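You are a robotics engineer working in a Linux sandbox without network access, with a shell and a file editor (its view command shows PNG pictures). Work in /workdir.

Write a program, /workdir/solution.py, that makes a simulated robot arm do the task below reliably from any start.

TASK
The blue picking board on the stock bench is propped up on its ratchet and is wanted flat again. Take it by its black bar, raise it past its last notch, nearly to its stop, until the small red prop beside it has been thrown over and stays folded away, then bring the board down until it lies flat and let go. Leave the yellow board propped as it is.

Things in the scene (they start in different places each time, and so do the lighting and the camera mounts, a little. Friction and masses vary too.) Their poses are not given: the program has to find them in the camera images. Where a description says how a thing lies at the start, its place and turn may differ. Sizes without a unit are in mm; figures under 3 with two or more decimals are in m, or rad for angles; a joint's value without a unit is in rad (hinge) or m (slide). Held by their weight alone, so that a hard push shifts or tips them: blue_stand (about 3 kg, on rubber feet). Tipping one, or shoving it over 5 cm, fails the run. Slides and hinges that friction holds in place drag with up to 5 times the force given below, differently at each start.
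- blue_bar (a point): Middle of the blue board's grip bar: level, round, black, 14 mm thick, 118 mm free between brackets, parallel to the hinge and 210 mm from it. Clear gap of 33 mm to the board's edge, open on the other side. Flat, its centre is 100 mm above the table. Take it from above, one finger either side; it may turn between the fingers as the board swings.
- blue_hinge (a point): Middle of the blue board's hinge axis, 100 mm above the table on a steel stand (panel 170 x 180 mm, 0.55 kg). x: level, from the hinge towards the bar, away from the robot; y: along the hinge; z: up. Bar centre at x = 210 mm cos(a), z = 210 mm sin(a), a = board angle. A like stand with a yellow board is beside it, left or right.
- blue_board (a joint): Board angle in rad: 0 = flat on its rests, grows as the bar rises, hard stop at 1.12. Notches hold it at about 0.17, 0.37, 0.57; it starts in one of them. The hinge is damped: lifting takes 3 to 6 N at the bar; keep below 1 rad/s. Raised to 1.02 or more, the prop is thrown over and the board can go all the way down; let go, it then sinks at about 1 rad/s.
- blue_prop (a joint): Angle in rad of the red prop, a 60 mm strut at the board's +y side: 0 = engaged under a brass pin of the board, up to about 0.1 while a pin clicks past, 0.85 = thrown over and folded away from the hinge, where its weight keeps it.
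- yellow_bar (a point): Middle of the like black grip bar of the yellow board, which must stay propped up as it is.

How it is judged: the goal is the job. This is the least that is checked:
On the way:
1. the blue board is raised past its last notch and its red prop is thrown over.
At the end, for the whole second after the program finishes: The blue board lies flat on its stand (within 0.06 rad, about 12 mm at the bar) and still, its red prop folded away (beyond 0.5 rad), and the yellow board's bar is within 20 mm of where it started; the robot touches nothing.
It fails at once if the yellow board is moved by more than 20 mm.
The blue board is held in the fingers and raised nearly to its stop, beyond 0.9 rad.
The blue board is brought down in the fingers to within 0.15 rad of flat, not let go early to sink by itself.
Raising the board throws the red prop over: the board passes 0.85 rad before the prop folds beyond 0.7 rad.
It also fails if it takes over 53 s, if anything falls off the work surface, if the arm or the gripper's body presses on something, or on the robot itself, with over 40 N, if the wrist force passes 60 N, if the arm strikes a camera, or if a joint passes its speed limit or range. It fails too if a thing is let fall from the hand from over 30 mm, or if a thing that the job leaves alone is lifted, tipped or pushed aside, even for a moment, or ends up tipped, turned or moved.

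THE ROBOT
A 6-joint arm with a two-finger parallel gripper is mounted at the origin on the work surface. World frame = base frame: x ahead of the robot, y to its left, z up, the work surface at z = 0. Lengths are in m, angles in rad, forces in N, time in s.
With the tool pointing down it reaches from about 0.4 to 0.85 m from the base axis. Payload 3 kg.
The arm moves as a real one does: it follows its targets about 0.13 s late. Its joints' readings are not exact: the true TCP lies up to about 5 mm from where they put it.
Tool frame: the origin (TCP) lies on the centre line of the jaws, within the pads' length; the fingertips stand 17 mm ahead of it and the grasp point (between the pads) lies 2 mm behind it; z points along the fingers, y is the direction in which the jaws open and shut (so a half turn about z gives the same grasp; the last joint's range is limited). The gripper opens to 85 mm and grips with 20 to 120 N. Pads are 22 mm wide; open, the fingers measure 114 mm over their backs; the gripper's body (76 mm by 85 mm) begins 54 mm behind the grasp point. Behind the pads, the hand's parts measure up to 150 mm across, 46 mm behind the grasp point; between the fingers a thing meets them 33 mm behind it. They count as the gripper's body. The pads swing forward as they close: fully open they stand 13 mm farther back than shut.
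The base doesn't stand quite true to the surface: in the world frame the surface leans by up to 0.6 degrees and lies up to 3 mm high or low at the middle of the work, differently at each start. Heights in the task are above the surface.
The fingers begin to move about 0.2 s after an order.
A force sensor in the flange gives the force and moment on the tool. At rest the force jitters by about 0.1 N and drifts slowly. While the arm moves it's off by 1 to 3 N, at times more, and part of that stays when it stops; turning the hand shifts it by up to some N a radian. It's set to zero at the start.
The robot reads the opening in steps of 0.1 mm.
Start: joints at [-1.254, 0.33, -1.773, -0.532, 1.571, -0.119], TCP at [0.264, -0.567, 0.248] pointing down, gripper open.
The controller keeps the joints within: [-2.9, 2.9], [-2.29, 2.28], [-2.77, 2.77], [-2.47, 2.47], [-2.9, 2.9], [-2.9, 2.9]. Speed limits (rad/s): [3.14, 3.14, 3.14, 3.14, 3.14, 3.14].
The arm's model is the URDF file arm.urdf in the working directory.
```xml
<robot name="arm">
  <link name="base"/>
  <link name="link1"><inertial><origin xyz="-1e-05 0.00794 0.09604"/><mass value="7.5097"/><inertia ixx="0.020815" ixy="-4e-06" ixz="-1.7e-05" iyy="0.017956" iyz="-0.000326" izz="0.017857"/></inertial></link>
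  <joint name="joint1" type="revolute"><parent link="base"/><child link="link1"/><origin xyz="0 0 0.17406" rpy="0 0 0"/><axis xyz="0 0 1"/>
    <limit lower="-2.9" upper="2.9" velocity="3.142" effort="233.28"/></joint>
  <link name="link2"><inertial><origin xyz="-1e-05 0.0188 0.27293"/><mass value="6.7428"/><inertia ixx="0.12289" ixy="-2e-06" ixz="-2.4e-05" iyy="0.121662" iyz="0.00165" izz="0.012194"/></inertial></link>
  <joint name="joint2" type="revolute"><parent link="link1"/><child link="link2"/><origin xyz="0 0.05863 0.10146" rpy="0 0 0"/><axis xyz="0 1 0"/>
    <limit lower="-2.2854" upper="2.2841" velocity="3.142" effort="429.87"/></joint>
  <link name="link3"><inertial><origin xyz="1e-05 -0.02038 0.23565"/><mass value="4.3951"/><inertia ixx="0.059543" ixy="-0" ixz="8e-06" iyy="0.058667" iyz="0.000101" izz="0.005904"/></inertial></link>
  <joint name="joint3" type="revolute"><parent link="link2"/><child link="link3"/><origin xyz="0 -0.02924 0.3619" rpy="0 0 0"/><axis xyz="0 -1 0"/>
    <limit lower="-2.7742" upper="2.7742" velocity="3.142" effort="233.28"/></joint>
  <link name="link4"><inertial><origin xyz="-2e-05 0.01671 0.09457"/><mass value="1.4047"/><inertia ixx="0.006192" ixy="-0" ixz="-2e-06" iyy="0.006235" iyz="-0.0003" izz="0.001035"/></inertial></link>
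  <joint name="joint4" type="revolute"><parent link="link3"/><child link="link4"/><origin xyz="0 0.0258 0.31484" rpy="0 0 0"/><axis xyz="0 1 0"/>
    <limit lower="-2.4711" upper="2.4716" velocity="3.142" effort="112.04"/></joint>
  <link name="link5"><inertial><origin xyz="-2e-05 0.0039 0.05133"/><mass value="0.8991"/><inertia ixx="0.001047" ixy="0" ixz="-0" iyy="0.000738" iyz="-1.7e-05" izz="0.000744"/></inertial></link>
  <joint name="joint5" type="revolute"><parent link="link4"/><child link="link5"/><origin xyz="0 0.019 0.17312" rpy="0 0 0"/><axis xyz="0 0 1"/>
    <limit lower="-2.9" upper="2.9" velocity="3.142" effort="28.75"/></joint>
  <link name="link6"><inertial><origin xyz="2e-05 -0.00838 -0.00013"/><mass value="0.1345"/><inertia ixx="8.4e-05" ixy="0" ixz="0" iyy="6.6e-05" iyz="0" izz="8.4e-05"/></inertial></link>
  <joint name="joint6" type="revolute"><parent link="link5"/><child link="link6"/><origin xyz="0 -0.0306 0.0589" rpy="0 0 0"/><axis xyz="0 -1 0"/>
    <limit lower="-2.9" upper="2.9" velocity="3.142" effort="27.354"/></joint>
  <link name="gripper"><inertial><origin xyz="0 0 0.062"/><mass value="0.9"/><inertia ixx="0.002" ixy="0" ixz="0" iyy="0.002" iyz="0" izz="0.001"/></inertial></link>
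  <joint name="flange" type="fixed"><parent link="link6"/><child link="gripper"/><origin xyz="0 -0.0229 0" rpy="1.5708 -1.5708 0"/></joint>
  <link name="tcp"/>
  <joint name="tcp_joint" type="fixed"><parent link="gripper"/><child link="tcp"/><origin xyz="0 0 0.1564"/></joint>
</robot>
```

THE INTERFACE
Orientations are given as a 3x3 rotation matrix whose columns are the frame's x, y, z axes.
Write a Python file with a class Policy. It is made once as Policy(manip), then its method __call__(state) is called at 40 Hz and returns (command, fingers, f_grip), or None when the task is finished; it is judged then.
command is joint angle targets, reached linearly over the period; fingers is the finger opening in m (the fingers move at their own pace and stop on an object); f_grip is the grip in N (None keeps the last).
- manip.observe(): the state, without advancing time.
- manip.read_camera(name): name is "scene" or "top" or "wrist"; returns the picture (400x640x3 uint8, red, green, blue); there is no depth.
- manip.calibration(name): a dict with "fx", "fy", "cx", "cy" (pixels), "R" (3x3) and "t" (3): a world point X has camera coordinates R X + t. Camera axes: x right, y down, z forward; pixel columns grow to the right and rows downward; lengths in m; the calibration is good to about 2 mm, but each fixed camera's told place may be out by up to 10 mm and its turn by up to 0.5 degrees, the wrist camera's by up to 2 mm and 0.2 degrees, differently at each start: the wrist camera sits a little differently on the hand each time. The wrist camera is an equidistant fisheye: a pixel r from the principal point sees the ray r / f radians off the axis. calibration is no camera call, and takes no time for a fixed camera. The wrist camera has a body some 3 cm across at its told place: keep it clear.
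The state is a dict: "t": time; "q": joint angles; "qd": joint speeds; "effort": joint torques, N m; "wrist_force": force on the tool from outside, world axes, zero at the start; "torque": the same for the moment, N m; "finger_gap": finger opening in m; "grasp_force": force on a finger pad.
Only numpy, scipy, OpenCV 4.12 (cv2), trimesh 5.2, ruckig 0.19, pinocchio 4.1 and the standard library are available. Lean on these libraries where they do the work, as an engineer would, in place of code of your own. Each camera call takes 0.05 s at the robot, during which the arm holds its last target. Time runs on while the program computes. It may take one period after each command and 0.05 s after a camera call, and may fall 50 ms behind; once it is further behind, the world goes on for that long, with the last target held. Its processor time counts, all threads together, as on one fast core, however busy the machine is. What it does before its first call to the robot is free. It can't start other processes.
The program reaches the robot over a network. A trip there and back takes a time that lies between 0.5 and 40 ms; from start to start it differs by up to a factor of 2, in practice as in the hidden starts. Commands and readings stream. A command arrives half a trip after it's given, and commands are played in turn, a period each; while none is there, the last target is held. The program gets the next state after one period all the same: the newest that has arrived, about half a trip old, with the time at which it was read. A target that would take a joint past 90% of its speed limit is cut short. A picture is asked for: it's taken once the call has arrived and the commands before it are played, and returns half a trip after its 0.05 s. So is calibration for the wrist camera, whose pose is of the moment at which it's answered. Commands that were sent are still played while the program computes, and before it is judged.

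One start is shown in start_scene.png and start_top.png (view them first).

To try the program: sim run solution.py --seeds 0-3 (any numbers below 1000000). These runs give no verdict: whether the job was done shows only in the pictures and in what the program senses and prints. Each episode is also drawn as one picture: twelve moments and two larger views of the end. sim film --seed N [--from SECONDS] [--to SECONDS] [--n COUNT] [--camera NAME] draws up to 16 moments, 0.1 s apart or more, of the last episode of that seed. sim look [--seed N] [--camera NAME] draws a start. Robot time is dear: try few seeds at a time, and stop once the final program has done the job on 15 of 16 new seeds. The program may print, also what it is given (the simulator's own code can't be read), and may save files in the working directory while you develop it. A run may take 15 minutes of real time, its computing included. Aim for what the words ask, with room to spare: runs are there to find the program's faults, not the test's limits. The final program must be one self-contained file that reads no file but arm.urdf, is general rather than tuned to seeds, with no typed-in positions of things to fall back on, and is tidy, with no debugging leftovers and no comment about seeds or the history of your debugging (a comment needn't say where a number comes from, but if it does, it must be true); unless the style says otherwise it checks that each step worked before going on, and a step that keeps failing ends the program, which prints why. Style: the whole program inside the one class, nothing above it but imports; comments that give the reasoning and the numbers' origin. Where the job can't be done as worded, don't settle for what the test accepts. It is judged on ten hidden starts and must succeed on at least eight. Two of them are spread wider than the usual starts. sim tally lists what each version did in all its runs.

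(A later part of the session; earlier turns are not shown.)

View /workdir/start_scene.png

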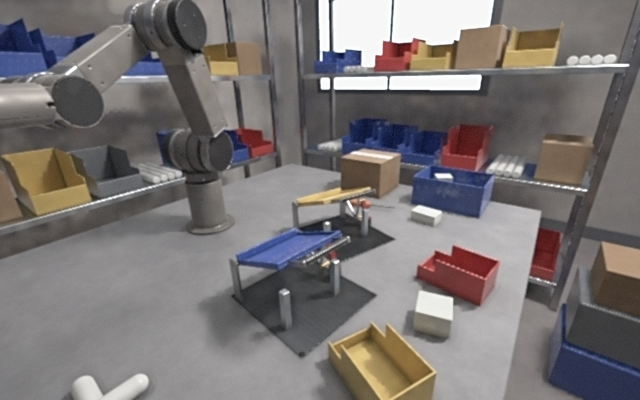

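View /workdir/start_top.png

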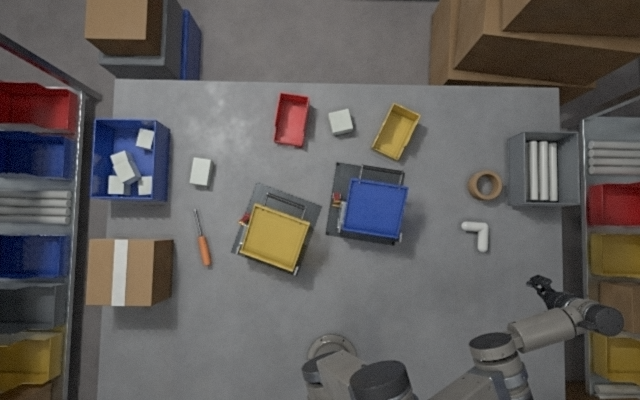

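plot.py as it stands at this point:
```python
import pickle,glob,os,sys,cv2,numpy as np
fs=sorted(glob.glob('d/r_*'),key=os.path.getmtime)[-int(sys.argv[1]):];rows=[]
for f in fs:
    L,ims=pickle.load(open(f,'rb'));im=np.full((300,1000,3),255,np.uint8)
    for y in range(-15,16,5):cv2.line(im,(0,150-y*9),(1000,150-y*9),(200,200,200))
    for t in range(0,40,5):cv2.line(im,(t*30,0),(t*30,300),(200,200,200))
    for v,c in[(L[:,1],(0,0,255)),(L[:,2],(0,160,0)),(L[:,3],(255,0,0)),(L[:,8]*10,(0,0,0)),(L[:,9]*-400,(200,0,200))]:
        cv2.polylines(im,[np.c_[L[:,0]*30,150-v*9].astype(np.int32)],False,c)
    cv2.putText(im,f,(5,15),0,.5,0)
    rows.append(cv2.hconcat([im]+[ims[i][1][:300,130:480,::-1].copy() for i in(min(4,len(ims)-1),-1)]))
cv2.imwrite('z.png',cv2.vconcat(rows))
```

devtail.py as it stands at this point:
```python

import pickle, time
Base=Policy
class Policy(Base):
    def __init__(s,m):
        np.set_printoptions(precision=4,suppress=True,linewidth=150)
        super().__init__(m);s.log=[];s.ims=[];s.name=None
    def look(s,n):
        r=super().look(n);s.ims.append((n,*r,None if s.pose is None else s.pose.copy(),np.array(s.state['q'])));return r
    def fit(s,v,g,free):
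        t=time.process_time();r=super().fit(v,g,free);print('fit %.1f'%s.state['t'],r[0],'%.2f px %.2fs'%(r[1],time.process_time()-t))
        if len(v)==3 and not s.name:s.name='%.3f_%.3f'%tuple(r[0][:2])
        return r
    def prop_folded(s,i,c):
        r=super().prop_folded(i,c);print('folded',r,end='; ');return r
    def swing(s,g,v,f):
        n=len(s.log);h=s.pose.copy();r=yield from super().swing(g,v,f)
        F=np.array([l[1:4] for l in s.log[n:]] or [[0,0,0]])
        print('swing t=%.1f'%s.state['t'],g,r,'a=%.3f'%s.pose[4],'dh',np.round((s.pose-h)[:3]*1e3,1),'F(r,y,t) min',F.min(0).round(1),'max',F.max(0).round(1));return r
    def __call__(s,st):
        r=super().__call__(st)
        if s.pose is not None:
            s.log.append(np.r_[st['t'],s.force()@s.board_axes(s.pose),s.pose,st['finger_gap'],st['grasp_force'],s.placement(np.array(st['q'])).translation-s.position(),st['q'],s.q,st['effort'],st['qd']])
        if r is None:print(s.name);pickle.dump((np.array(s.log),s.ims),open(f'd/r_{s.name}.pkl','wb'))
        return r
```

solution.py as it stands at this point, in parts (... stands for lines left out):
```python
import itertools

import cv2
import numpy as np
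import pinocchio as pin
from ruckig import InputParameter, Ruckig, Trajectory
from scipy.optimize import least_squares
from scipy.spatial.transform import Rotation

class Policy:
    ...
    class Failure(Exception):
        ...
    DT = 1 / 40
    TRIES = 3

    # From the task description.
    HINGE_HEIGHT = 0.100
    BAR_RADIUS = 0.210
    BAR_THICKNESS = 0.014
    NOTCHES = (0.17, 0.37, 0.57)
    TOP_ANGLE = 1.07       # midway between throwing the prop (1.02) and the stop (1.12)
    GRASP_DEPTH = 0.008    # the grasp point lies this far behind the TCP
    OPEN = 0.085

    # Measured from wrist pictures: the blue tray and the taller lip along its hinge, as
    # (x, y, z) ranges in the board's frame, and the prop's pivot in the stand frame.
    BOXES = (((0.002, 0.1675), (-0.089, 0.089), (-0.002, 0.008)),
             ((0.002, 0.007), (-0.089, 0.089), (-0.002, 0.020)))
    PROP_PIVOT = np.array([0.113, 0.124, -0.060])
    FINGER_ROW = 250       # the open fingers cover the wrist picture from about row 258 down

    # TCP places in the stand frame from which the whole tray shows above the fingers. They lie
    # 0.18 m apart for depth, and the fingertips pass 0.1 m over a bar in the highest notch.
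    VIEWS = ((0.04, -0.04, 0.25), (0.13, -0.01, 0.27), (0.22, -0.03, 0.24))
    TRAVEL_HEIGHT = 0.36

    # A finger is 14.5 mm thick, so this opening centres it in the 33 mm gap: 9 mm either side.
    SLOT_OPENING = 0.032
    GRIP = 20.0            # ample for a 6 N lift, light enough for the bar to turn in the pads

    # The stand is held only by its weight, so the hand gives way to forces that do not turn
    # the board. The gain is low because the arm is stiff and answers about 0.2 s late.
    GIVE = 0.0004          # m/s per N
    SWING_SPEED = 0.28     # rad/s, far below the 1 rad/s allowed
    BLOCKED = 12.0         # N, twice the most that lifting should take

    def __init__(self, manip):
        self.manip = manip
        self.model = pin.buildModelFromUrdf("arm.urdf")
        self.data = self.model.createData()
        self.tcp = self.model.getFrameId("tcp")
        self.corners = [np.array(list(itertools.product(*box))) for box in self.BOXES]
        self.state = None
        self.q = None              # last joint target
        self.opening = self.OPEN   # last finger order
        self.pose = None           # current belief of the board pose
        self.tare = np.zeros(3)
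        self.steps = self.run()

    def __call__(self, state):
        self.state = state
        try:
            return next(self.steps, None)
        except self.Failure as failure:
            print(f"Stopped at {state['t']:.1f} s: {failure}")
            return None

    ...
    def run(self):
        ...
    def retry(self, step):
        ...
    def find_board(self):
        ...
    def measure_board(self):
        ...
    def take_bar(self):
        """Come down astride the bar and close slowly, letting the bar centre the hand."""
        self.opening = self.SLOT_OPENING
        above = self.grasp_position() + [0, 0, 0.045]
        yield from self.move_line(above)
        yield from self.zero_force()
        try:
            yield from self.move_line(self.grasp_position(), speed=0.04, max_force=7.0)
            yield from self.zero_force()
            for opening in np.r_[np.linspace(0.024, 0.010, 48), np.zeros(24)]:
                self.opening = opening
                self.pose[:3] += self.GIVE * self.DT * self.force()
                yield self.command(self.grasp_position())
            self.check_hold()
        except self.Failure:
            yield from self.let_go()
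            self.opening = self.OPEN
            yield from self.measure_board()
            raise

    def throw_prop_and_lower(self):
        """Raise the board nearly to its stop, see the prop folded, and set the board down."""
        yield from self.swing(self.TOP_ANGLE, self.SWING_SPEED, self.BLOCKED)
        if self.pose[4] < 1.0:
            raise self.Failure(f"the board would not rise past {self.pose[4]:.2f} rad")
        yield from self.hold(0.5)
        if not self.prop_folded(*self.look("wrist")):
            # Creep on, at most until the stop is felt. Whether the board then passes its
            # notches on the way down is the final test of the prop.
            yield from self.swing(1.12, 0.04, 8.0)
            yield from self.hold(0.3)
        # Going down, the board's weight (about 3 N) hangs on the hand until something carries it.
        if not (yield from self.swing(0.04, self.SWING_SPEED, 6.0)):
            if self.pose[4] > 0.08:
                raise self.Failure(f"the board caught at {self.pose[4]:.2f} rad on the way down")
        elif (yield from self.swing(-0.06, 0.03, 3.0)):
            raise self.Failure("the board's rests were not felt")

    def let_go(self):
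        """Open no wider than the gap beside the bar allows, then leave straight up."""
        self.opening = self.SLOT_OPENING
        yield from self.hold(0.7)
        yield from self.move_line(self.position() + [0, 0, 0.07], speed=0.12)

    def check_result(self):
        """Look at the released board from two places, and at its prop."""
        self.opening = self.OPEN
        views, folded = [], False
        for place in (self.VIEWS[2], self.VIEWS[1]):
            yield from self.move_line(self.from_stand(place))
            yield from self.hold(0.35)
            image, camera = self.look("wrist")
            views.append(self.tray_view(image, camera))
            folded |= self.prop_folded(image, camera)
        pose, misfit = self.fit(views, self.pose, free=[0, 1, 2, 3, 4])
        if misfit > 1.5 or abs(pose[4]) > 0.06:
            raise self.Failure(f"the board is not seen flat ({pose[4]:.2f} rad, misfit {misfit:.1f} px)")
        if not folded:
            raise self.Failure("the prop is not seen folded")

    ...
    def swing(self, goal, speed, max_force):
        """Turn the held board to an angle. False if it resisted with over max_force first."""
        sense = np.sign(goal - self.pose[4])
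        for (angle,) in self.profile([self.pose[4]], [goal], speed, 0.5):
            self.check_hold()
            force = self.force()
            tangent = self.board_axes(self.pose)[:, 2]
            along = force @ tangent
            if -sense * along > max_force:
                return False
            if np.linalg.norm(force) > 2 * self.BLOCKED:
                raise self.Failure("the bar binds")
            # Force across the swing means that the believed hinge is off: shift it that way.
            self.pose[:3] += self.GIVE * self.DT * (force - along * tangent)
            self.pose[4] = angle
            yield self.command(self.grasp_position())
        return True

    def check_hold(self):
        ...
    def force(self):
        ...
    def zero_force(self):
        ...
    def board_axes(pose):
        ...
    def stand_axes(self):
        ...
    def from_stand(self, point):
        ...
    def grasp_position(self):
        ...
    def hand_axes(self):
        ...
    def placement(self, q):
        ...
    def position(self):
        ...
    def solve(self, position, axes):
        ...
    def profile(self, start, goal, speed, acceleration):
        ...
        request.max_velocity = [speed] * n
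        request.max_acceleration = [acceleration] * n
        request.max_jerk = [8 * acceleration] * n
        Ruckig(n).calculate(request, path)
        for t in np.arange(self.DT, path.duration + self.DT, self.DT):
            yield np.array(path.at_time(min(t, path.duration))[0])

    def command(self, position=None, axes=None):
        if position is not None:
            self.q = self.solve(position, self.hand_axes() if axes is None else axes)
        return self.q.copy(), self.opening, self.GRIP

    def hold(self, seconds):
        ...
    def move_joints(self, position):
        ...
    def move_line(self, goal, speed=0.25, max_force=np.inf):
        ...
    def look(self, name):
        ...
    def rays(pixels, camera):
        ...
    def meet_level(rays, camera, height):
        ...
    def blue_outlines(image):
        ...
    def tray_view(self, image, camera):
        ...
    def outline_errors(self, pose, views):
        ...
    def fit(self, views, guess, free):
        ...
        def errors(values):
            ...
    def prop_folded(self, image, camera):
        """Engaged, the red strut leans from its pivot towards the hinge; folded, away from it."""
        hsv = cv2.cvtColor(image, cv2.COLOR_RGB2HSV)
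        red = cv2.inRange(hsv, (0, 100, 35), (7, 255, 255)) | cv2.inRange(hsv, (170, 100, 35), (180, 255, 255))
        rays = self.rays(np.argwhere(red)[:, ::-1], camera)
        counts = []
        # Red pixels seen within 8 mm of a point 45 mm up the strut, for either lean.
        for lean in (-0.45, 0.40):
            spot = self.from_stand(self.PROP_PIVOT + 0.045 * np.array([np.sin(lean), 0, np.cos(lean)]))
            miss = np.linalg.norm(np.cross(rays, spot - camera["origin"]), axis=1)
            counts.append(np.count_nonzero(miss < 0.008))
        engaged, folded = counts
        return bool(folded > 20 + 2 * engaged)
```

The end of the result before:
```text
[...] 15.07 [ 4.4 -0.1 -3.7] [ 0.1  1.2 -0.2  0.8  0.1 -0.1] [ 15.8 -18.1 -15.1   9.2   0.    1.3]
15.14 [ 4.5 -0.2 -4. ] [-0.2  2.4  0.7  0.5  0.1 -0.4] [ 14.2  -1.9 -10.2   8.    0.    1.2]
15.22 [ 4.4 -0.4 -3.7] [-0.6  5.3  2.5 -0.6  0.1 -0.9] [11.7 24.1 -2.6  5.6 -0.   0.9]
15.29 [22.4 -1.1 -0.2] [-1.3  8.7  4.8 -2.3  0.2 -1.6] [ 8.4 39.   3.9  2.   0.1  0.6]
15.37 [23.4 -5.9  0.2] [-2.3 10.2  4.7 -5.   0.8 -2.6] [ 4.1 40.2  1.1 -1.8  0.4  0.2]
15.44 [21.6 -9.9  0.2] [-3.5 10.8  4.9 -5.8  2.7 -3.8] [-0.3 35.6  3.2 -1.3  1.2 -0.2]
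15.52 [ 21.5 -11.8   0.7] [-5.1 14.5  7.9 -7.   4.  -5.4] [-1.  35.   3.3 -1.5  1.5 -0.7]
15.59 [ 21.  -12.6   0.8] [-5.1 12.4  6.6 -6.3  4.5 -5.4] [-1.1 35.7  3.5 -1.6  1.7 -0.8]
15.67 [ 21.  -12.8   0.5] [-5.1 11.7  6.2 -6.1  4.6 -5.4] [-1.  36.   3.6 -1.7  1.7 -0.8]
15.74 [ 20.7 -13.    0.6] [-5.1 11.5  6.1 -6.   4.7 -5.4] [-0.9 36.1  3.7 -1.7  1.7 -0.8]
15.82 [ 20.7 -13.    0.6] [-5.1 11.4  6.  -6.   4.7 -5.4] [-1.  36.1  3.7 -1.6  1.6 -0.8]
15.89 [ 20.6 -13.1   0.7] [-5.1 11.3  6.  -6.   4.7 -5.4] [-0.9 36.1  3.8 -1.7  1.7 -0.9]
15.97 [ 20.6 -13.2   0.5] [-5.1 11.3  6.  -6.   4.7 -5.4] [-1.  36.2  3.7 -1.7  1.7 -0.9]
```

```bash
cd /workdir; cat > id3.py <<'E'
import pickle,glob,numpy as np,pinocchio as pin,cv2,sys,os
from scipy.signal import lfilter
from scipy.optimize import least_squares
np.set_printoptions(precision=3,suppress=True,linewidth=200)
M=pin.buildModelFromUrdf('arm.urdf');D=M.createData()
def ref(t,c,L,tf):
    T=np.arange(t[0],t[-1],.002);x=np.interp(T-L,t,c)-c[0];a=np.exp(-.002/tf);y=lfilter([1-a],[1,-a],x)
    return np.interp(t,T,y)+c[0],np.interp(t,T,np.gradient(y,T))
L=pickle.load(open(sorted(glob.glob('d/id_*'))[0],'rb'));t=L[:,0];K=[]
for j in range(6):
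    c=L[:,1+j];q=L[:,7+j];e=L[:,13+j]-np.array([pin.computeGeneralizedGravity(M,D,x)[j] for x in L[:,7:13]])
    def f(p,ret=0):
        r,v=ref(t,c,*p);E=r-q;A=np.c_[E,np.cumsum(E)/40-E/80,v,np.gradient(q,t),np.ones(len(t)),t][20:];k=np.linalg.lstsq(A,e[20:])[0]
        return k if ret else A@k-e[20:]
    r=least_squares(f,[.1,.05],diff_step=.02);print(j+1,r.x,f(r.x,1),r.fun.std());K.append(np.r_[r.x,f(r.x,1)])
pickle.dump(K,open('K.pkl','wb'))
E
python id3.py
```

```text
1 [0.109 0.082] [ 3308.146 13064.91    220.467  -237.177    -2.072     0.049] 0.6293952040581765
2 [0.108 0.084] [ 6141.691 24508.092   324.259  -345.743   -14.001     0.044] 0.8281524784908887
3 [0.107 0.085] [ 3330.497 13304.247   118.291  -130.609    -3.05     -0.008] 0.3316565673592995
4 [0.105 0.087] [1590.242 6402.487   30.307  -37.081   -0.554    0.006] 0.11680724901938079
5 [0.104 0.089] [ 405.017 1646.402    5.149   -6.991   -0.248    0.   ] 0.04506923417793293
6 [0.102 0.091] [ 396.429 1612.164    2.607   -4.761   -0.219   -0.   ] 0.039653631341129016
```

```bash
cd /workdir; cat > iplot.py <<'E'
import pickle,glob,numpy as np,pinocchio as pin,cv2,sys,os
from scipy.signal import lfilter
exec(open('id3.py').read().split('L=pickle')[0])
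K=pickle.load(open('K.pkl','rb'))
f=sorted(glob.glob('d/r_*'),key=os.path.getmtime)[-int(sys.argv[1])]
L,_=pickle.load(open(f,'rb'));t=L[:,0];q=L[:,14:20];c=L[:,20:26];e=L[:,26:32]-np.array([pin.computeGeneralizedGravity(M,D,x).copy() for x in q]);qd=L[:,32:38];rows=[]
t0,t1=float(sys.argv[2]),float(sys.argv[3]);X=(t-t0)/(t1-t0)*1800
def panel(cs,name):
    im=np.full((250,1800,3),255,np.uint8)
    for y in range(0,250,25):cv2.line(im,(0,y),(1800,y),(220,220,220) if y%125 else (120,120,120))
    for s in range(int(t0),int(t1)+1):x=int((s-t0)/(t1-t0)*1800);cv2.line(im,(x,0),(x,250),(220,220,220));cv2.putText(im,str(s),(x,245),0,.4,0)
    for v,k in cs:cv2.polylines(im,[np.c_[X,125-v*25].astype(np.int32)],False,k)
    cv2.putText(im,name,(5,15),0,.5,0);rows.append(im)
panel([(L[:,1]/5,(0,0,255)),(L[:,2]/5,(0,160,0)),(L[:,3]/5,(255,0,0)),(L[:,8]*4,(0,0,0))],'F 5N/div')
m=(t>3.8)&(t<7.3)
def cost(d):
    r,v=ref(t,c[:,3],d,.086);E=r-q[:,3];I=e[:,3]-K[3][2]*E-K[3][4]*v-K[3][5]*qd[:,3];return np.std((I-np.cumsum(E)/40*K[3][3])[m])
d=min(np.arange(.05,.16,.001),key=cost);print('delay',d)
for j in range(4):
    r,v=ref(t,c[:,j],d,.086);E=r-q[:,j];k=K[j];I=(e[:,j]-k[2]*E-k[4]*v-k[5]*qd[:,j])/k[2]
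    panel([(E/.002,(0,0,255)),(qd[:,j]/.05,(0,160,0)),(I/.002,(255,0,0))],f'j{j+1} red err 2mrad/div, green vel .05/div, blue integrator 2mrad/div')
cv2.imwrite('z.png',cv2.vconcat(rows))
E
python iplot.py 1 7 16.5
```

View /workdir/z.png

```text
delay 0.08700000000000004
```

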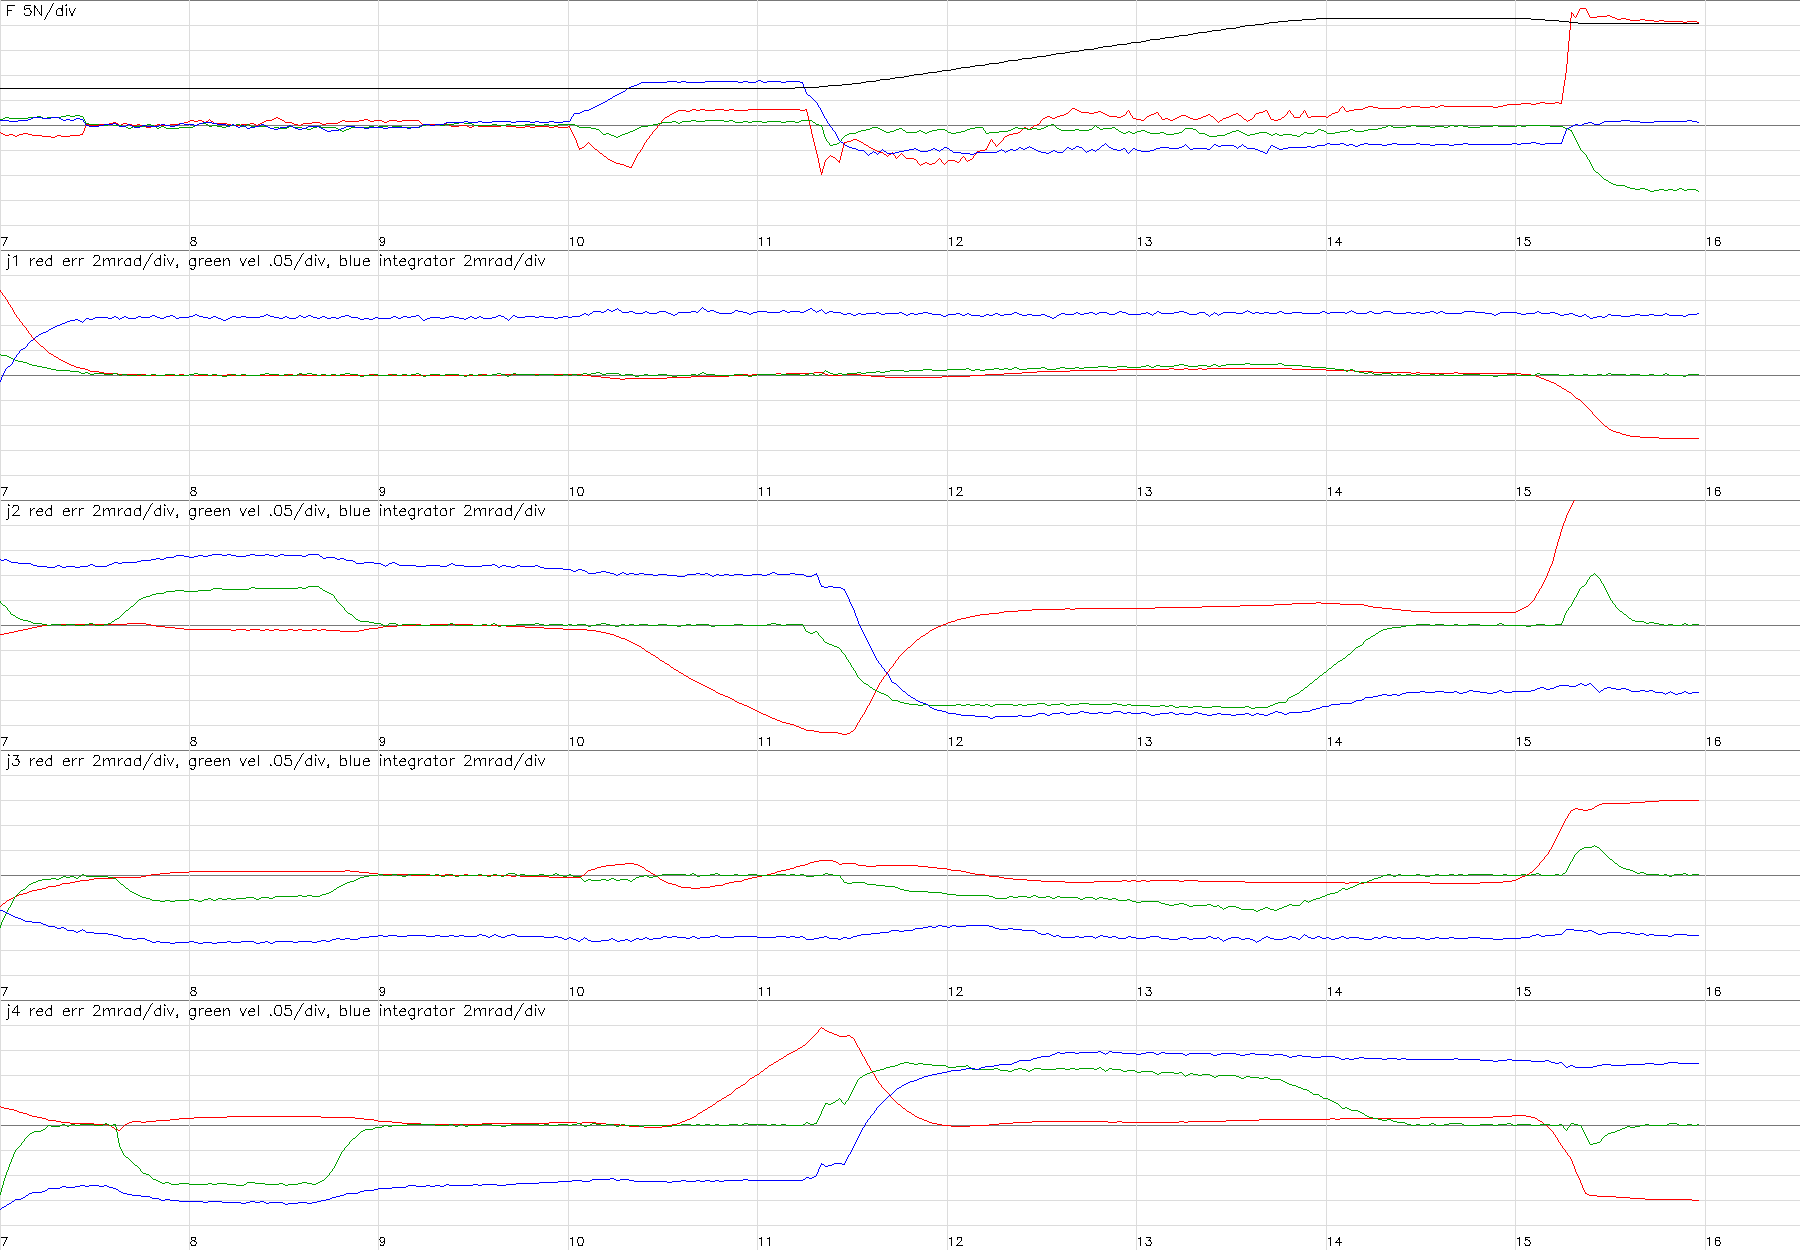

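```bash
cd /workdir; python - <<'E'
s=open('solution.py').read()
s=s.replace('''    def __init__(self, manip):
''','''    # The joint servos, identified from slow reversals in free air: stiffness in N m/rad, damping
    # as a time, friction as the target lead in rad that overcomes it, and the lag of the target
    # (a dead time, network included, then a first-order filter).
    SERVO_STIFFNESS = np.array([3310, 6140, 3330, 1590, 405, 396])
    SERVO_DAMPING = np.array([0.067, 0.053, 0.036, 0.019, 0.013, 0.007])
    FRICTION_LEAD = np.array([4.6, 4.6, 4.7, 4.7, 3.7, 3.2]) * 1e-3
    SERVO_DELAY, SERVO_FILTER = 0.095, 0.085

    def __init__(self, manip):
''')
s=s.replace('''        self.steps = self.run()
''','''        self.sent = deque(maxlen=40)   # (time, joint target) of the latest commands
        self.reference = None      # the target as the servos now see it
        self.integral = np.zeros(6)
        self.heading = None        # each joint's direction of travel, -1 to 1, while on the bar
        self.steps = self.run()
''').replace("import itertools\n","import itertools\nfrom collections import deque\n")
s=s.replace('''        try:
            return next(self.steps, None)''','''        self.watch_servos()
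        try:
            return next(self.steps, None)''')
a=s.index("    def command(");b=s.index("    def hold(")
s=s[:a]+'''    def watch_servos(self):
        """Read from the joint torques what the servos' integrators hold, as a target lead."""
        t, q = self.state["t"], np.asarray(self.state["q"])
        if not self.sent:
            self.reference = (t, q)
            return
        times, targets = map(np.array, zip(*self.sent))
        target = np.array([np.interp(t - self.SERVO_DELAY, times, joint) for joint in targets.T])
        then, reference = self.reference
        lagged = np.array([np.interp((t + then) / 2 - self.SERVO_DELAY, times, joint) for joint in targets.T])
        reference = lagged + (reference - lagged) * np.exp((then - t) / self.SERVO_FILTER)
        self.reference = (t, reference)
        speed_error = (target - reference) / self.SERVO_FILTER - self.state["qd"]
        torque = self.state["effort"] - pin.computeGeneralizedGravity(self.model, self.data, q)
        integral = torque / self.SERVO_STIFFNESS - (reference - q) - self.SERVO_DAMPING * speed_error
        self.integral += 0.3 * (integral - self.integral)

    def command(self, position=None, axes=None):
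        """The order for one period, with friction feed-forward while the hand is on the bar.

        Under contact force the servos' integrators pause, so a reversing joint sticks until its
        target is twice FRICTION_LEAD ahead. The joints would break free at different moments and
        wrench the stand. Each target is therefore led by what friction needs in the joint's
        direction of travel, less what its integrator already supplies.
        """
        before = self.q
        if position is not None:
            self.q = self.solve(position, self.hand_axes() if axes is None else axes)
        target = self.q.copy()
        if self.heading is not None:
            # A reversal counts in full after 0.4 mrad, so that sensor noise does not flip it.
            self.heading = np.clip(self.heading + (self.q - before) / 0.0002, -1, 1)
            limit = 2.5 * self.FRICTION_LEAD
            target += np.clip(self.heading * self.FRICTION_LEAD - self.integral, -limit, limit)
        self.sent.append((self.state["t"], target))
        return target, self.opening, self.GRIP

'''+s[b:]
s=s.replace('''            for opening in np.r_[''','''            self.heading = np.clip(self.integral / self.FRICTION_LEAD, -1, 1)
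            for opening in np.r_[''')
s=s.replace('''        yield from self.hold(0.7)
''','''        yield from self.hold(0.5)
        self.heading = None
''')
s=s.replace("        yield from self.move_line(above)\n","        yield from self.move_joints(above)\n")
s=s.replace("> 2 * self.BLOCKED","> 35")
s=s.replace("self.swing(-0.06, 0.03, 3.0)","self.swing(-0.06, 0.02, 3.0)")
open('solution.py','w').write(s)
E
sed -i "s/st\['q'\],s.q,/st['q'],s.sent[-1][1] if s.sent else s.q,/; s/st\['qd'\]\])/st['qd'],s.q,s.integral])/" devtail.py
sed -i "s/(I\/.002,(255,0,0))\]/(I\/.002,(255,0,0)),(L[:,44+j]\/.002,(255,180,0)),((ref(t,L[:,38+j],d,.086)[0]-q[:,j])\/.002,(0,0,0))]/" iplot.py
cat solution.py devtail.py > dev.py; sim run dev.py --seeds 2;python iplot.py 1 8 24
```

View /workdir/z.png

```text
seed 2: ran (25.51 s)
  peaks (forces smoothed over 0.04 s; joint_speed as a share of its limit): {'wrist_N': 27.02, 'joint_speed': 0.38}
  printed:
    fit 0.0 [0.3822 0.2598 0.1    0.1205 0.3211] 0.58 px 0.03s
    fit 5.8 [0.3749 0.2589 0.1071 0.1062 0.3654] 0.32 px 0.06s
    swing t=14.1 1.07 True a=1.070 dh [ 2.3 -1.4  2.1] F(r,y,t) min [-7.8 -2.8 -6.6] max [7.4 3.9 2.9]
    folded True; swing t=19.1 0.04 True a=0.040 dh [-0.9  1.8  0.2] F(r,y,t) min [-9.8 -8.1 -4.5] max [9.8 9.  3.1]
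    swing t=19.7 -0.06 False a=0.029 dh [ 0.2 -0.5  0. ] F(r,y,t) min [-6.2 -7.4 -2.7] max [5.  1.5 1. ]
    folded True; folded True; fit 24.1 [0.3759 0.2592 0.1066 0.1115 0.0182] 0.27 px 0.05s
    Done: the blue board lies flat and its prop is folded away.
    0.375_0.259
seed 2 drawn, picture: /workdir/pics/film_10_2.png
1 run
delay 0.08700000000000004
```

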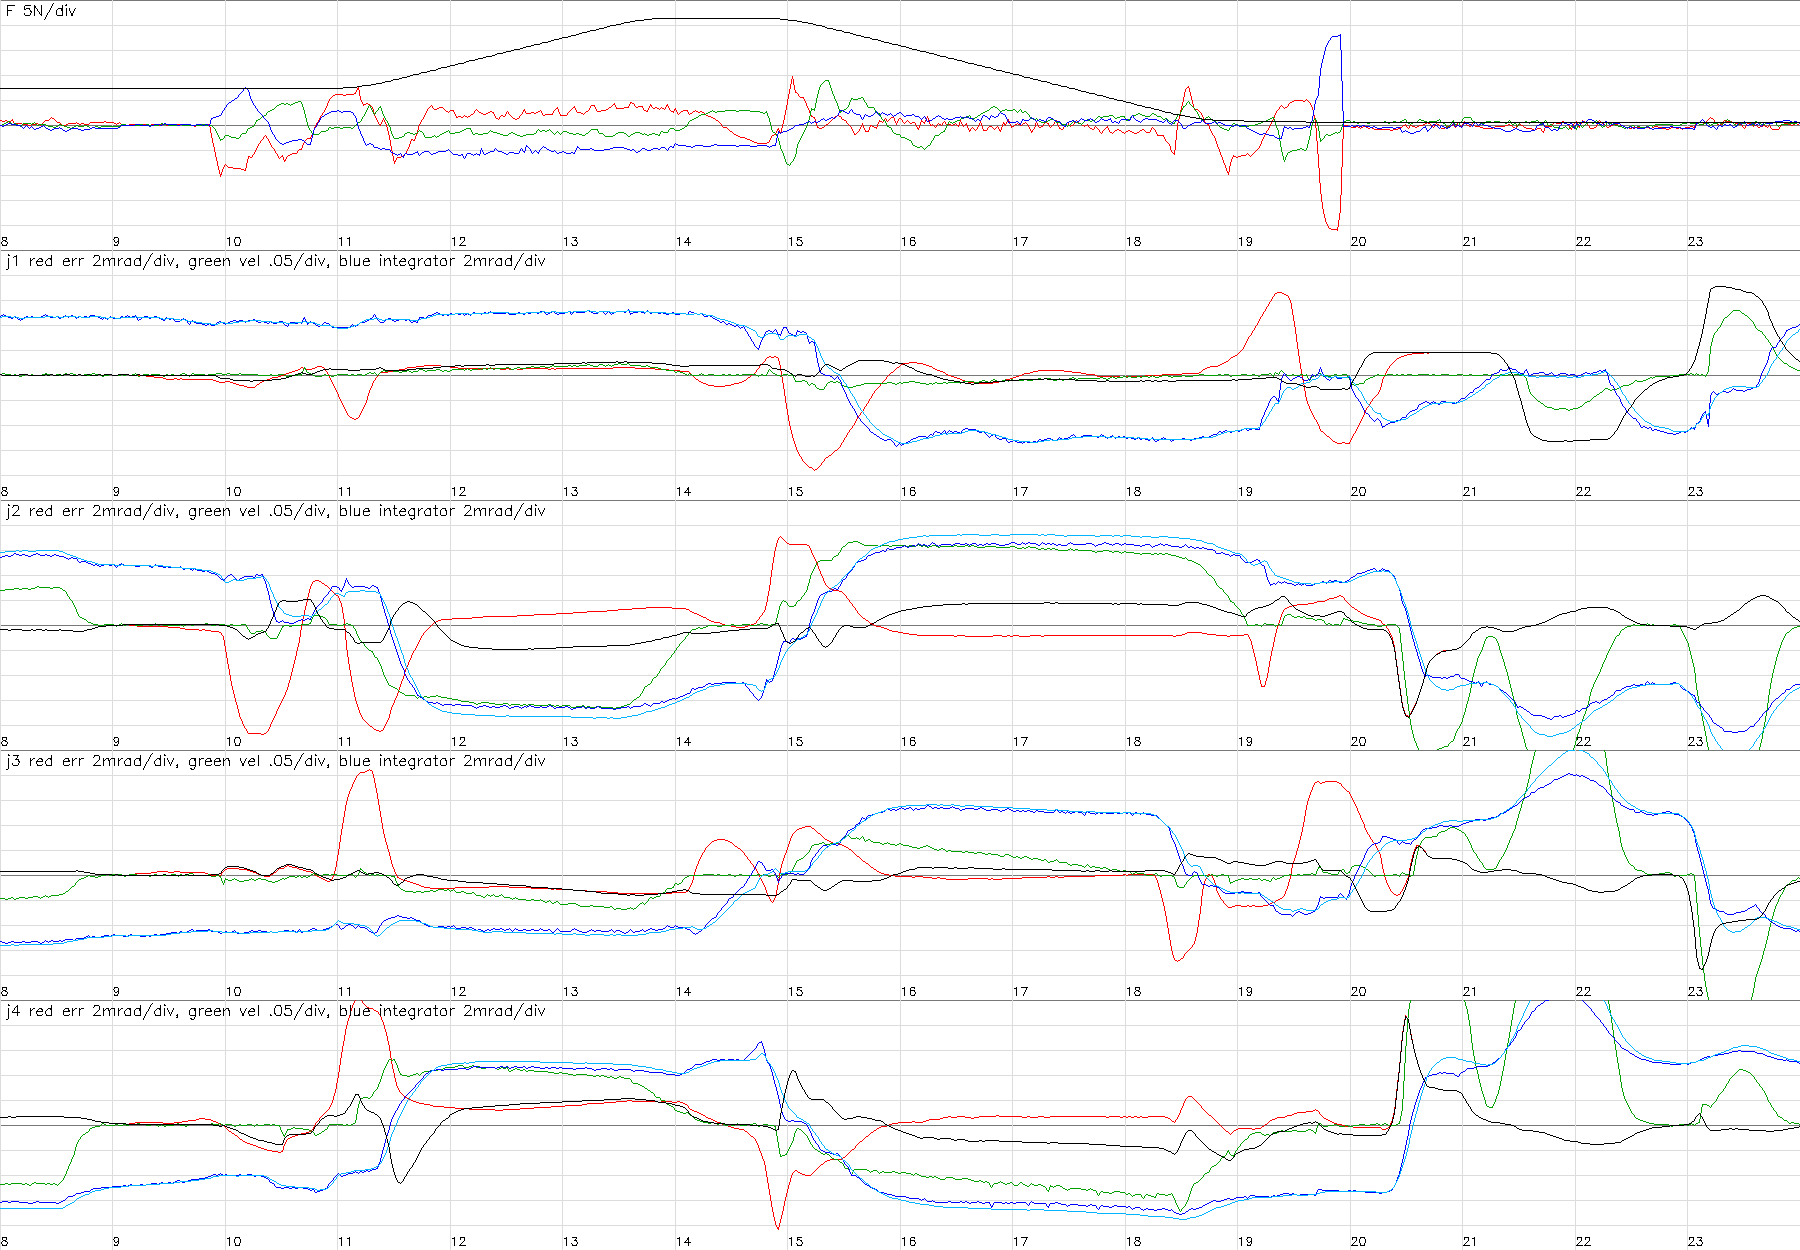

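```bash
cd /workdir; cat > t.py <<'E'
import pickle,numpy as np,cv2
from solution import Policy
np.set_printoptions(precision=4,suppress=True)
P=Policy(None);R=[]
for f in('0.383_0.214','0.471_-0.182','0.375_0.259'):
    ims=pickle.load(open(f'd/r_{f}.pkl','rb'))[1];P.pose=ims[1][3]
    p,m=P.fit([P.tray_view(i[1],i[2]) for i in ims[1:4]],P.pose,[0,1,2,3,4]);print(p,m)
    for i in ims[1:]:
        g=p.copy();g[4]=i[3][4];P.pose=g;v=P.tray_view(i[1],i[2])
        print(' believed %.3f'%g[4],P.fit([v],g,[4]))
    z=ims[4][1][...,::-1].copy()
    for o in P.blue_outlines(ims[4][1]):z[o[:,1],o[:,0]]=(0,255,0)
    R.append(z)
cv2.imwrite('z.png',cv2.hconcat(R))
E
python t.py
```

View /workdir/z.png

```text
[ 0.3839  0.214   0.1095 -0.2686  0.5714] 0.3560636390682012
 believed 0.441 (array([ 0.3839,  0.214 ,  0.1095, -0.2686,  0.571 ]), np.float64(0.3122182935267524))
 believed 0.441 (array([ 0.3839,  0.214 ,  0.1095, -0.2686,  0.5792]), np.float64(0.30439830925136846))
 believed 0.441 (array([ 0.3839,  0.214 ,  0.1095, -0.2686,  0.5674]), np.float64(0.4060702596347341))
 believed 1.070 (array([ 0.3839,  0.214 ,  0.1095, -0.2686,  1.0427]), np.float64(0.954914701593853))
[ 0.4715 -0.1809  0.1068  0.0547  0.1814] 0.36031206967290597
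 believed 0.316 (array([ 0.4715, -0.1809,  0.1068,  0.0547,  0.1967]), np.float64(0.2886748329800649))
 believed 0.316 (array([ 0.4715, -0.1809,  0.1068,  0.0547,  0.1755]), np.float64(0.28729229895972014))
 believed 0.316 (array([ 0.4715, -0.1809,  0.1068,  0.0547,  0.1773]), np.float64(0.37994768794922795))
 believed 1.070 (array([ 0.4715, -0.1809,  0.1068,  0.0547,  1.0375]), np.float64(2.981416869166525))
 believed 0.028 (array([ 0.4715, -0.1809,  0.1068,  0.0547, -0.03  ]), np.float64(0.3279046451757637))
 believed 0.028 (array([ 0.4715, -0.1809,  0.1068,  0.0547, -0.018 ]), np.float64(0.6674706927710311))
[0.3749 0.2589 0.1071 0.1062 0.3654] 0.3231576984144481
 believed 0.321 (array([0.3749, 0.2589, 0.1071, 0.1062, 0.3776]), np.float64(0.2364327059834599))
 believed 0.321 (array([0.3749, 0.2589, 0.1071, 0.1062, 0.3717]), np.float64(0.2996573560433325))
 believed 0.321 (array([0.3749, 0.2589, 0.1071, 0.1062, 0.3612]), np.float64(0.3379746890273312))
 believed 1.070 (array([0.3749, 0.2589, 0.1071, 0.1062, 1.0566]), np.float64(1.9533166845262764))
 believed 0.029 (array([ 0.3749,  0.2589,  0.1071,  0.1062, -0.0146]), np.float64(0.45854673068929414))
 believed 0.029 (array([ 0.3749,  0.2589,  0.1071,  0.1062, -0.013 ]), np.float64(0.5837963941346107))
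```

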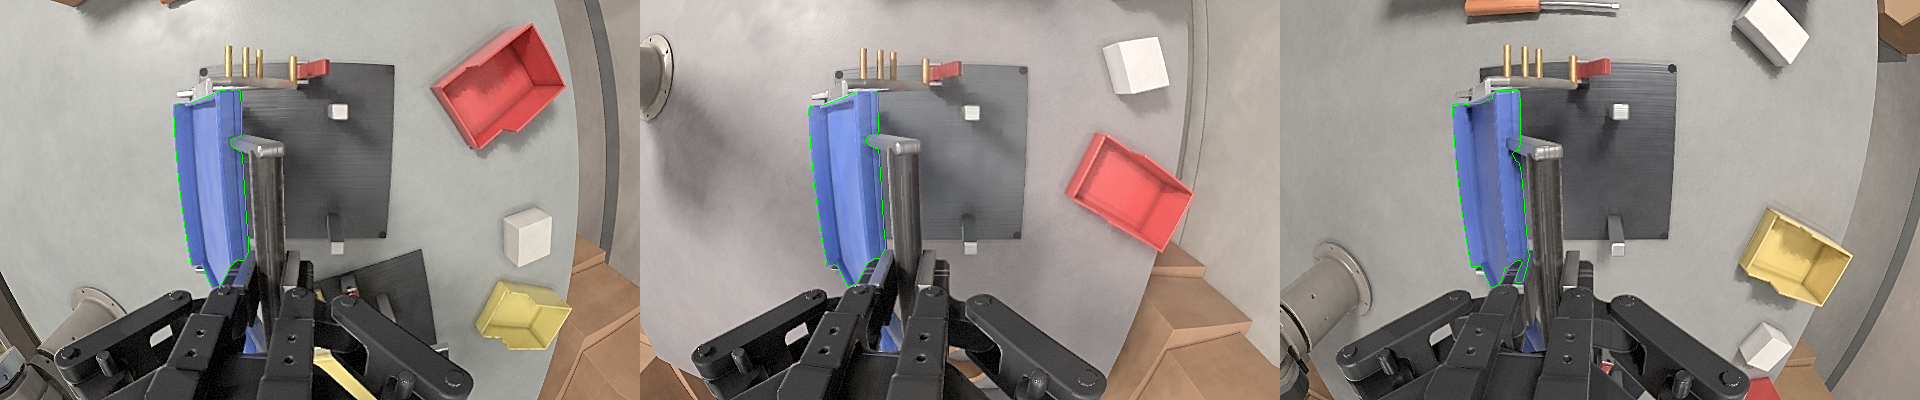

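```bash
cd /workdir; python - <<'E'
s=open('solution.py').read()
def rep(a,b):
    global s
    assert a in s,a
    s=s.replace(a,b)
rep('''    TOP_ANGLE = 1.07       # midway between throwing the prop (1.02) and the stop (1.12)
    GRASP_DEPTH = 0.008    # the grasp point lies this far behind the TCP
    OPEN = 0.085
''','''    STOP_ANGLE = 1.12
    OPEN = 0.085
''')
rep('''    GRIP = 20.0            # ample for a 6 N lift, light enough for the bar to turn in the pads
''','''    GRIP = 20.0            # ample for a 6 N lift, light enough for the bar to turn in the pads

    # Turning under load, the bar rolls towards the fingertips, by up to its 7 mm radius per rad.
    # So it is taken 6 mm deeper than the grasp point (which lies 2 mm behind the TCP), and the
    # board trails the hand by about 0.015 rad at the top: aiming at 1.085 puts it midway between
    # throwing the prop (1.02) and the stop. For the same reason flat is found by touch.
    GRASP_DEPTH = 0.008
    TOP_ANGLE = 1.085
    CREEP_ANGLE = 0.07     # the full roll, 14 mm, brings the rests this much early
    CREEP_SPEED = 0.015    # rad/s: 0.6 mm of overrun in the arm's 0.2 s of lag
''')
rep("SWING_SPEED = 0.28 ","SWING_SPEED = 0.25 ")
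rep('''    BLOCKED = 12.0         # N, twice the most that lifting should take
''','''    BLOCKED = 12.0         # N, twice the most that lifting should take
    BINDING = 35.0         # N in any direction, well short of the wrist's 60 N
''')
rep("> 35:","> self.BINDING:")
rep("[0, 0, 0.045]","[0, 0, 0.055]")
a=s.index("            yield from self.swing(1.12");b=s.index("    def let_go")
s=s[:a]+'''            yield from self.swing(self.STOP_ANGLE + 0.02, 2 * self.CREEP_SPEED, 9.0)
            yield from self.hold(0.3)
        # Going down takes next to no force until a notch or the rests carry the board.
        if (yield from self.swing(self.CREEP_ANGLE, self.SWING_SPEED, 9.0)):
            if (yield from self.swing(-self.CREEP_ANGLE, self.CREEP_SPEED, 4.0)):
                raise self.Failure("the board's rests were not felt")
        elif self.pose[4] > 0.11:
            raise self.Failure(f"the board caught at {self.pose[4]:.2f} rad on the way down")

'''+s[b:]
rep("speed, 0.5):","speed, 0.35):")
a=s.index("        t, q = self.state");b=s.index("        speed_error")
s=s[:a]+'''        t, q = self.state["t"], np.asarray(self.state["q"])
        if not self.sent:
            self.reference, self.reference_time = q, t
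            return
        times, targets = zip(*self.sent)

        def arrived(when):
            return np.array([np.interp(when - self.SERVO_DELAY, times, joint) for joint in zip(*targets)])

        elapsed = t - self.reference_time
        target = arrived(t - elapsed / 2)
        self.reference = target + (self.reference - target) * np.exp(-elapsed / self.SERVO_FILTER)
        self.reference_time = t
'''+s[b:]
rep("(target - reference) / self.SERVO_FILTER","(arrived(t) - self.reference) / self.SERVO_FILTER")
rep("- (reference - q) -","- (self.reference - q) -")
rep("        self.integral += 0.3 * (integral - self.integral)\n","        self.integral += 0.3 * (integral - self.integral)   # smoothed over about three periods\n")
rep("        self.reference = None      # the target as the servos now see it\n","        self.reference = self.reference_time = None   # the target as the servos see it\n")
rep('''    # 0.18 m apart for depth, and the fingertips pass 0.1 m over a bar in the highest notch.
    VIEWS = ((0.04, -0.04, 0.25), (0.13, -0.01, 0.27), (0.22, -0.03, 0.24))
''','''    # up to 0.18 m apart for depth, and the fingertips pass 0.1 m over a bar in the highest notch.
    VIEWS = ((0.04, -0.04, 0.25), (0.13, -0.01, 0.27), (0.22, -0.03, 0.24))
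    # The first of these puts the camera right over the prop, where the flat tray cannot hide it.
    LAST_VIEWS = ((0.18, 0.03, 0.25), (0.07, -0.03, 0.25))
''')
rep("(self.VIEWS[2], self.VIEWS[1])","self.LAST_VIEWS")
open('solution.py','w').write(s)
E
cat > mk.sh <<'E'
cat solution.py devtail.py | sed 's/^        engaged, folded = counts/        engaged, folded = counts; print(counts,end="")/' > dev.py
E
sh mk.sh; sim run dev.py --seeds 0,1,4,5; python plot.py 4
```

View /workdir/z.png

```text
seed 0: ran (28.53 s)
  peaks (forces smoothed over 0.04 s; joint_speed as a share of its limit): {'wrist_N': 15.27, 'joint_speed': 0.38}
  printed:
    fit 0.0 [ 0.3796  0.2198  0.1    -0.2603  0.3784] 0.71 px 0.04s
    fit 5.7 [ 0.3839  0.214   0.1096 -0.2691  0.5694] 0.33 px 0.09s
    swing t=13.8 1.085 True a=1.085 dh [ 1.5 -2.   2.5] F(r,y,t) min [-11.8  -5.3  -5.8] max [7.7 6.9 0.7]
    [np.int64(0), np.int64(166)]folded True; swing t=19.4 0.07 True a=0.070 dh [ 0.1  1.9 -0.1] F(r,y,t) min [-15.4  -4.3  -2.4] max [15.2  7.5  1.6]
    swing t=22.5 -0.07 False a=0.024 dh [-0.7  0.6 -0. ] F(r,y,t) min [-12.2  -7.   -1.4] max [ 9.2 10.4  2.4]
    [np.int64(0), np.int64(96)]folded True; [np.int64(9), np.int64(96)]folded True; fit 27.1 [ 0.3856  0.2133  0.1103 -0.2655  0.0115] 0.33 px 0.05s
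    Done: the blue board lies flat and its prop is folded away.
    0.384_0.214
seed 1: ran (28.42 s)
  peaks (forces smoothed over 0.04 s; joint_speed as a share of its limit): {'wrist_N': 24.91, 'joint_speed': 0.38}
  printed:
    fit 0.0 [ 0.466  -0.1665  0.1     0.0648  0.233 ] 0.32 px 0.04s
    fit 6.2 [ 0.4715 -0.1809  0.1069  0.0549  0.1819] 0.33 px 0.09s
    swing t=16.1 1.085 True a=1.085 dh [5.5 0.6 5.2] F(r,y,t) min [-9.5 -5.3 -6.6] max [13.2  8.7 -2.2]
    [np.int64(1), np.int64(32)]folded True; swing t=21.6 0.07 True a=0.070 dh [-5.1 -0.8 -1.9] F(r,y,t) min [-14.1  -6.9  -2.7] max [12.1  5.9  2. ]
    swing t=22.5 -0.07 False a=0.058 dh [-0.4  0.1 -0. ] F(r,y,t) min [-10.1  -3.6  -1.4] max [9.7 3.4 3.3]
    [np.int64(0), np.int64(50)]folded True; [np.int64(0), np.int64(44)]folded True; fit 27.0 [ 0.471  -0.1808  0.1068  0.0543  0.0287] 0.26 px 0.06s
    Done: the blue board lies flat and its prop is folded away.
    0.472_-0.181
seed 4: ran (29.1 s)
  peaks (forces smoothed over 0.04 s; joint_speed as a share of its limit): {'wrist_N': 18.8, 'joint_speed': 0.38}
  printed:
    fit 0.0 [0.3796 0.2223 0.1    0.1862 0.3368] 0.65 px 0.03s
    fit 5.8 [0.3853 0.2232 0.1096 0.189  0.3601] 0.37 px 0.07s
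    swing t=14.8 1.085 True a=1.085 dh [3.1 0.5 2.8] F(r,y,t) min [-11.   -3.3  -6.7] max [13.5  2.9  3.3]
    [np.int64(0), np.int64(115)]folded True; swing t=20.3 0.07 True a=0.070 dh [-1.5 -0.3 -0. ] F(r,y,t) min [-12.2  -6.4  -3.3] max [20.4 10.   1.3]
    swing t=23.1 -0.07 False a=0.029 dh [0.2 0.8 0. ] F(r,y,t) min [-11.6  -4.8  -2.9] max [9.4 9.2 3.9]
    [np.int64(0), np.int64(89)]folded True; [np.int64(1), np.int64(68)]folded True; fit 27.7 [0.3867 0.2237 0.1077 0.1886 0.0141] 0.32 px 0.05s
    Done: the blue board lies flat and its prop is folded away.
    0.385_0.223
seed 5: ran (28.63 s)
  peaks (forces smoothed over 0.04 s; joint_speed as a share of its limit): {'wrist_N': 14.52, 'joint_speed': 0.38}
  printed:
    fit 0.0 [ 0.4332 -0.26    0.1    -0.2704  0.5624] 0.25 px 0.02s
    fit 6.2 [ 0.439  -0.26    0.1013 -0.2764  0.5733] 0.38 px 0.09s
    swing t=14.4 1.085 True a=1.085 dh [ 1.1 -1.3  1.7] F(r,y,t) min [-1.7 -4.4 -6.9] max [ 7.6  6.6 -1.6]
    [np.int64(0), np.int64(174)]folded True; swing t=19.9 0.07 True a=0.070 dh [-0.7  1.7 -0.3] F(r,y,t) min [-8.3 -7.  -4.1] max [8.5 6.6 2.6]
    swing t=22.6 -0.07 False a=0.030 dh [-0.7  0.6 -0. ] F(r,y,t) min [-11.5  -4.2  -3.4] max [8.5 7.2 2.8]
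    [np.int64(0), np.int64(103)]folded True; [np.int64(1), np.int64(101)]folded True; fit 27.2 [ 0.441  -0.2603  0.1016 -0.2737  0.0292] 0.33 px 0.05s
    Done: the blue board lies flat and its prop is folded away.
    0.439_-0.260
seed 0 drawn, picture: /workdir/pics/film_14_0.png
seed 1 drawn, picture: /workdir/pics/film_14_1.png
seed 4 drawn, picture: /workdir/pics/film_14_4.png
seed 5 drawn, picture: /workdir/pics/film_14_5.png
4 run
```

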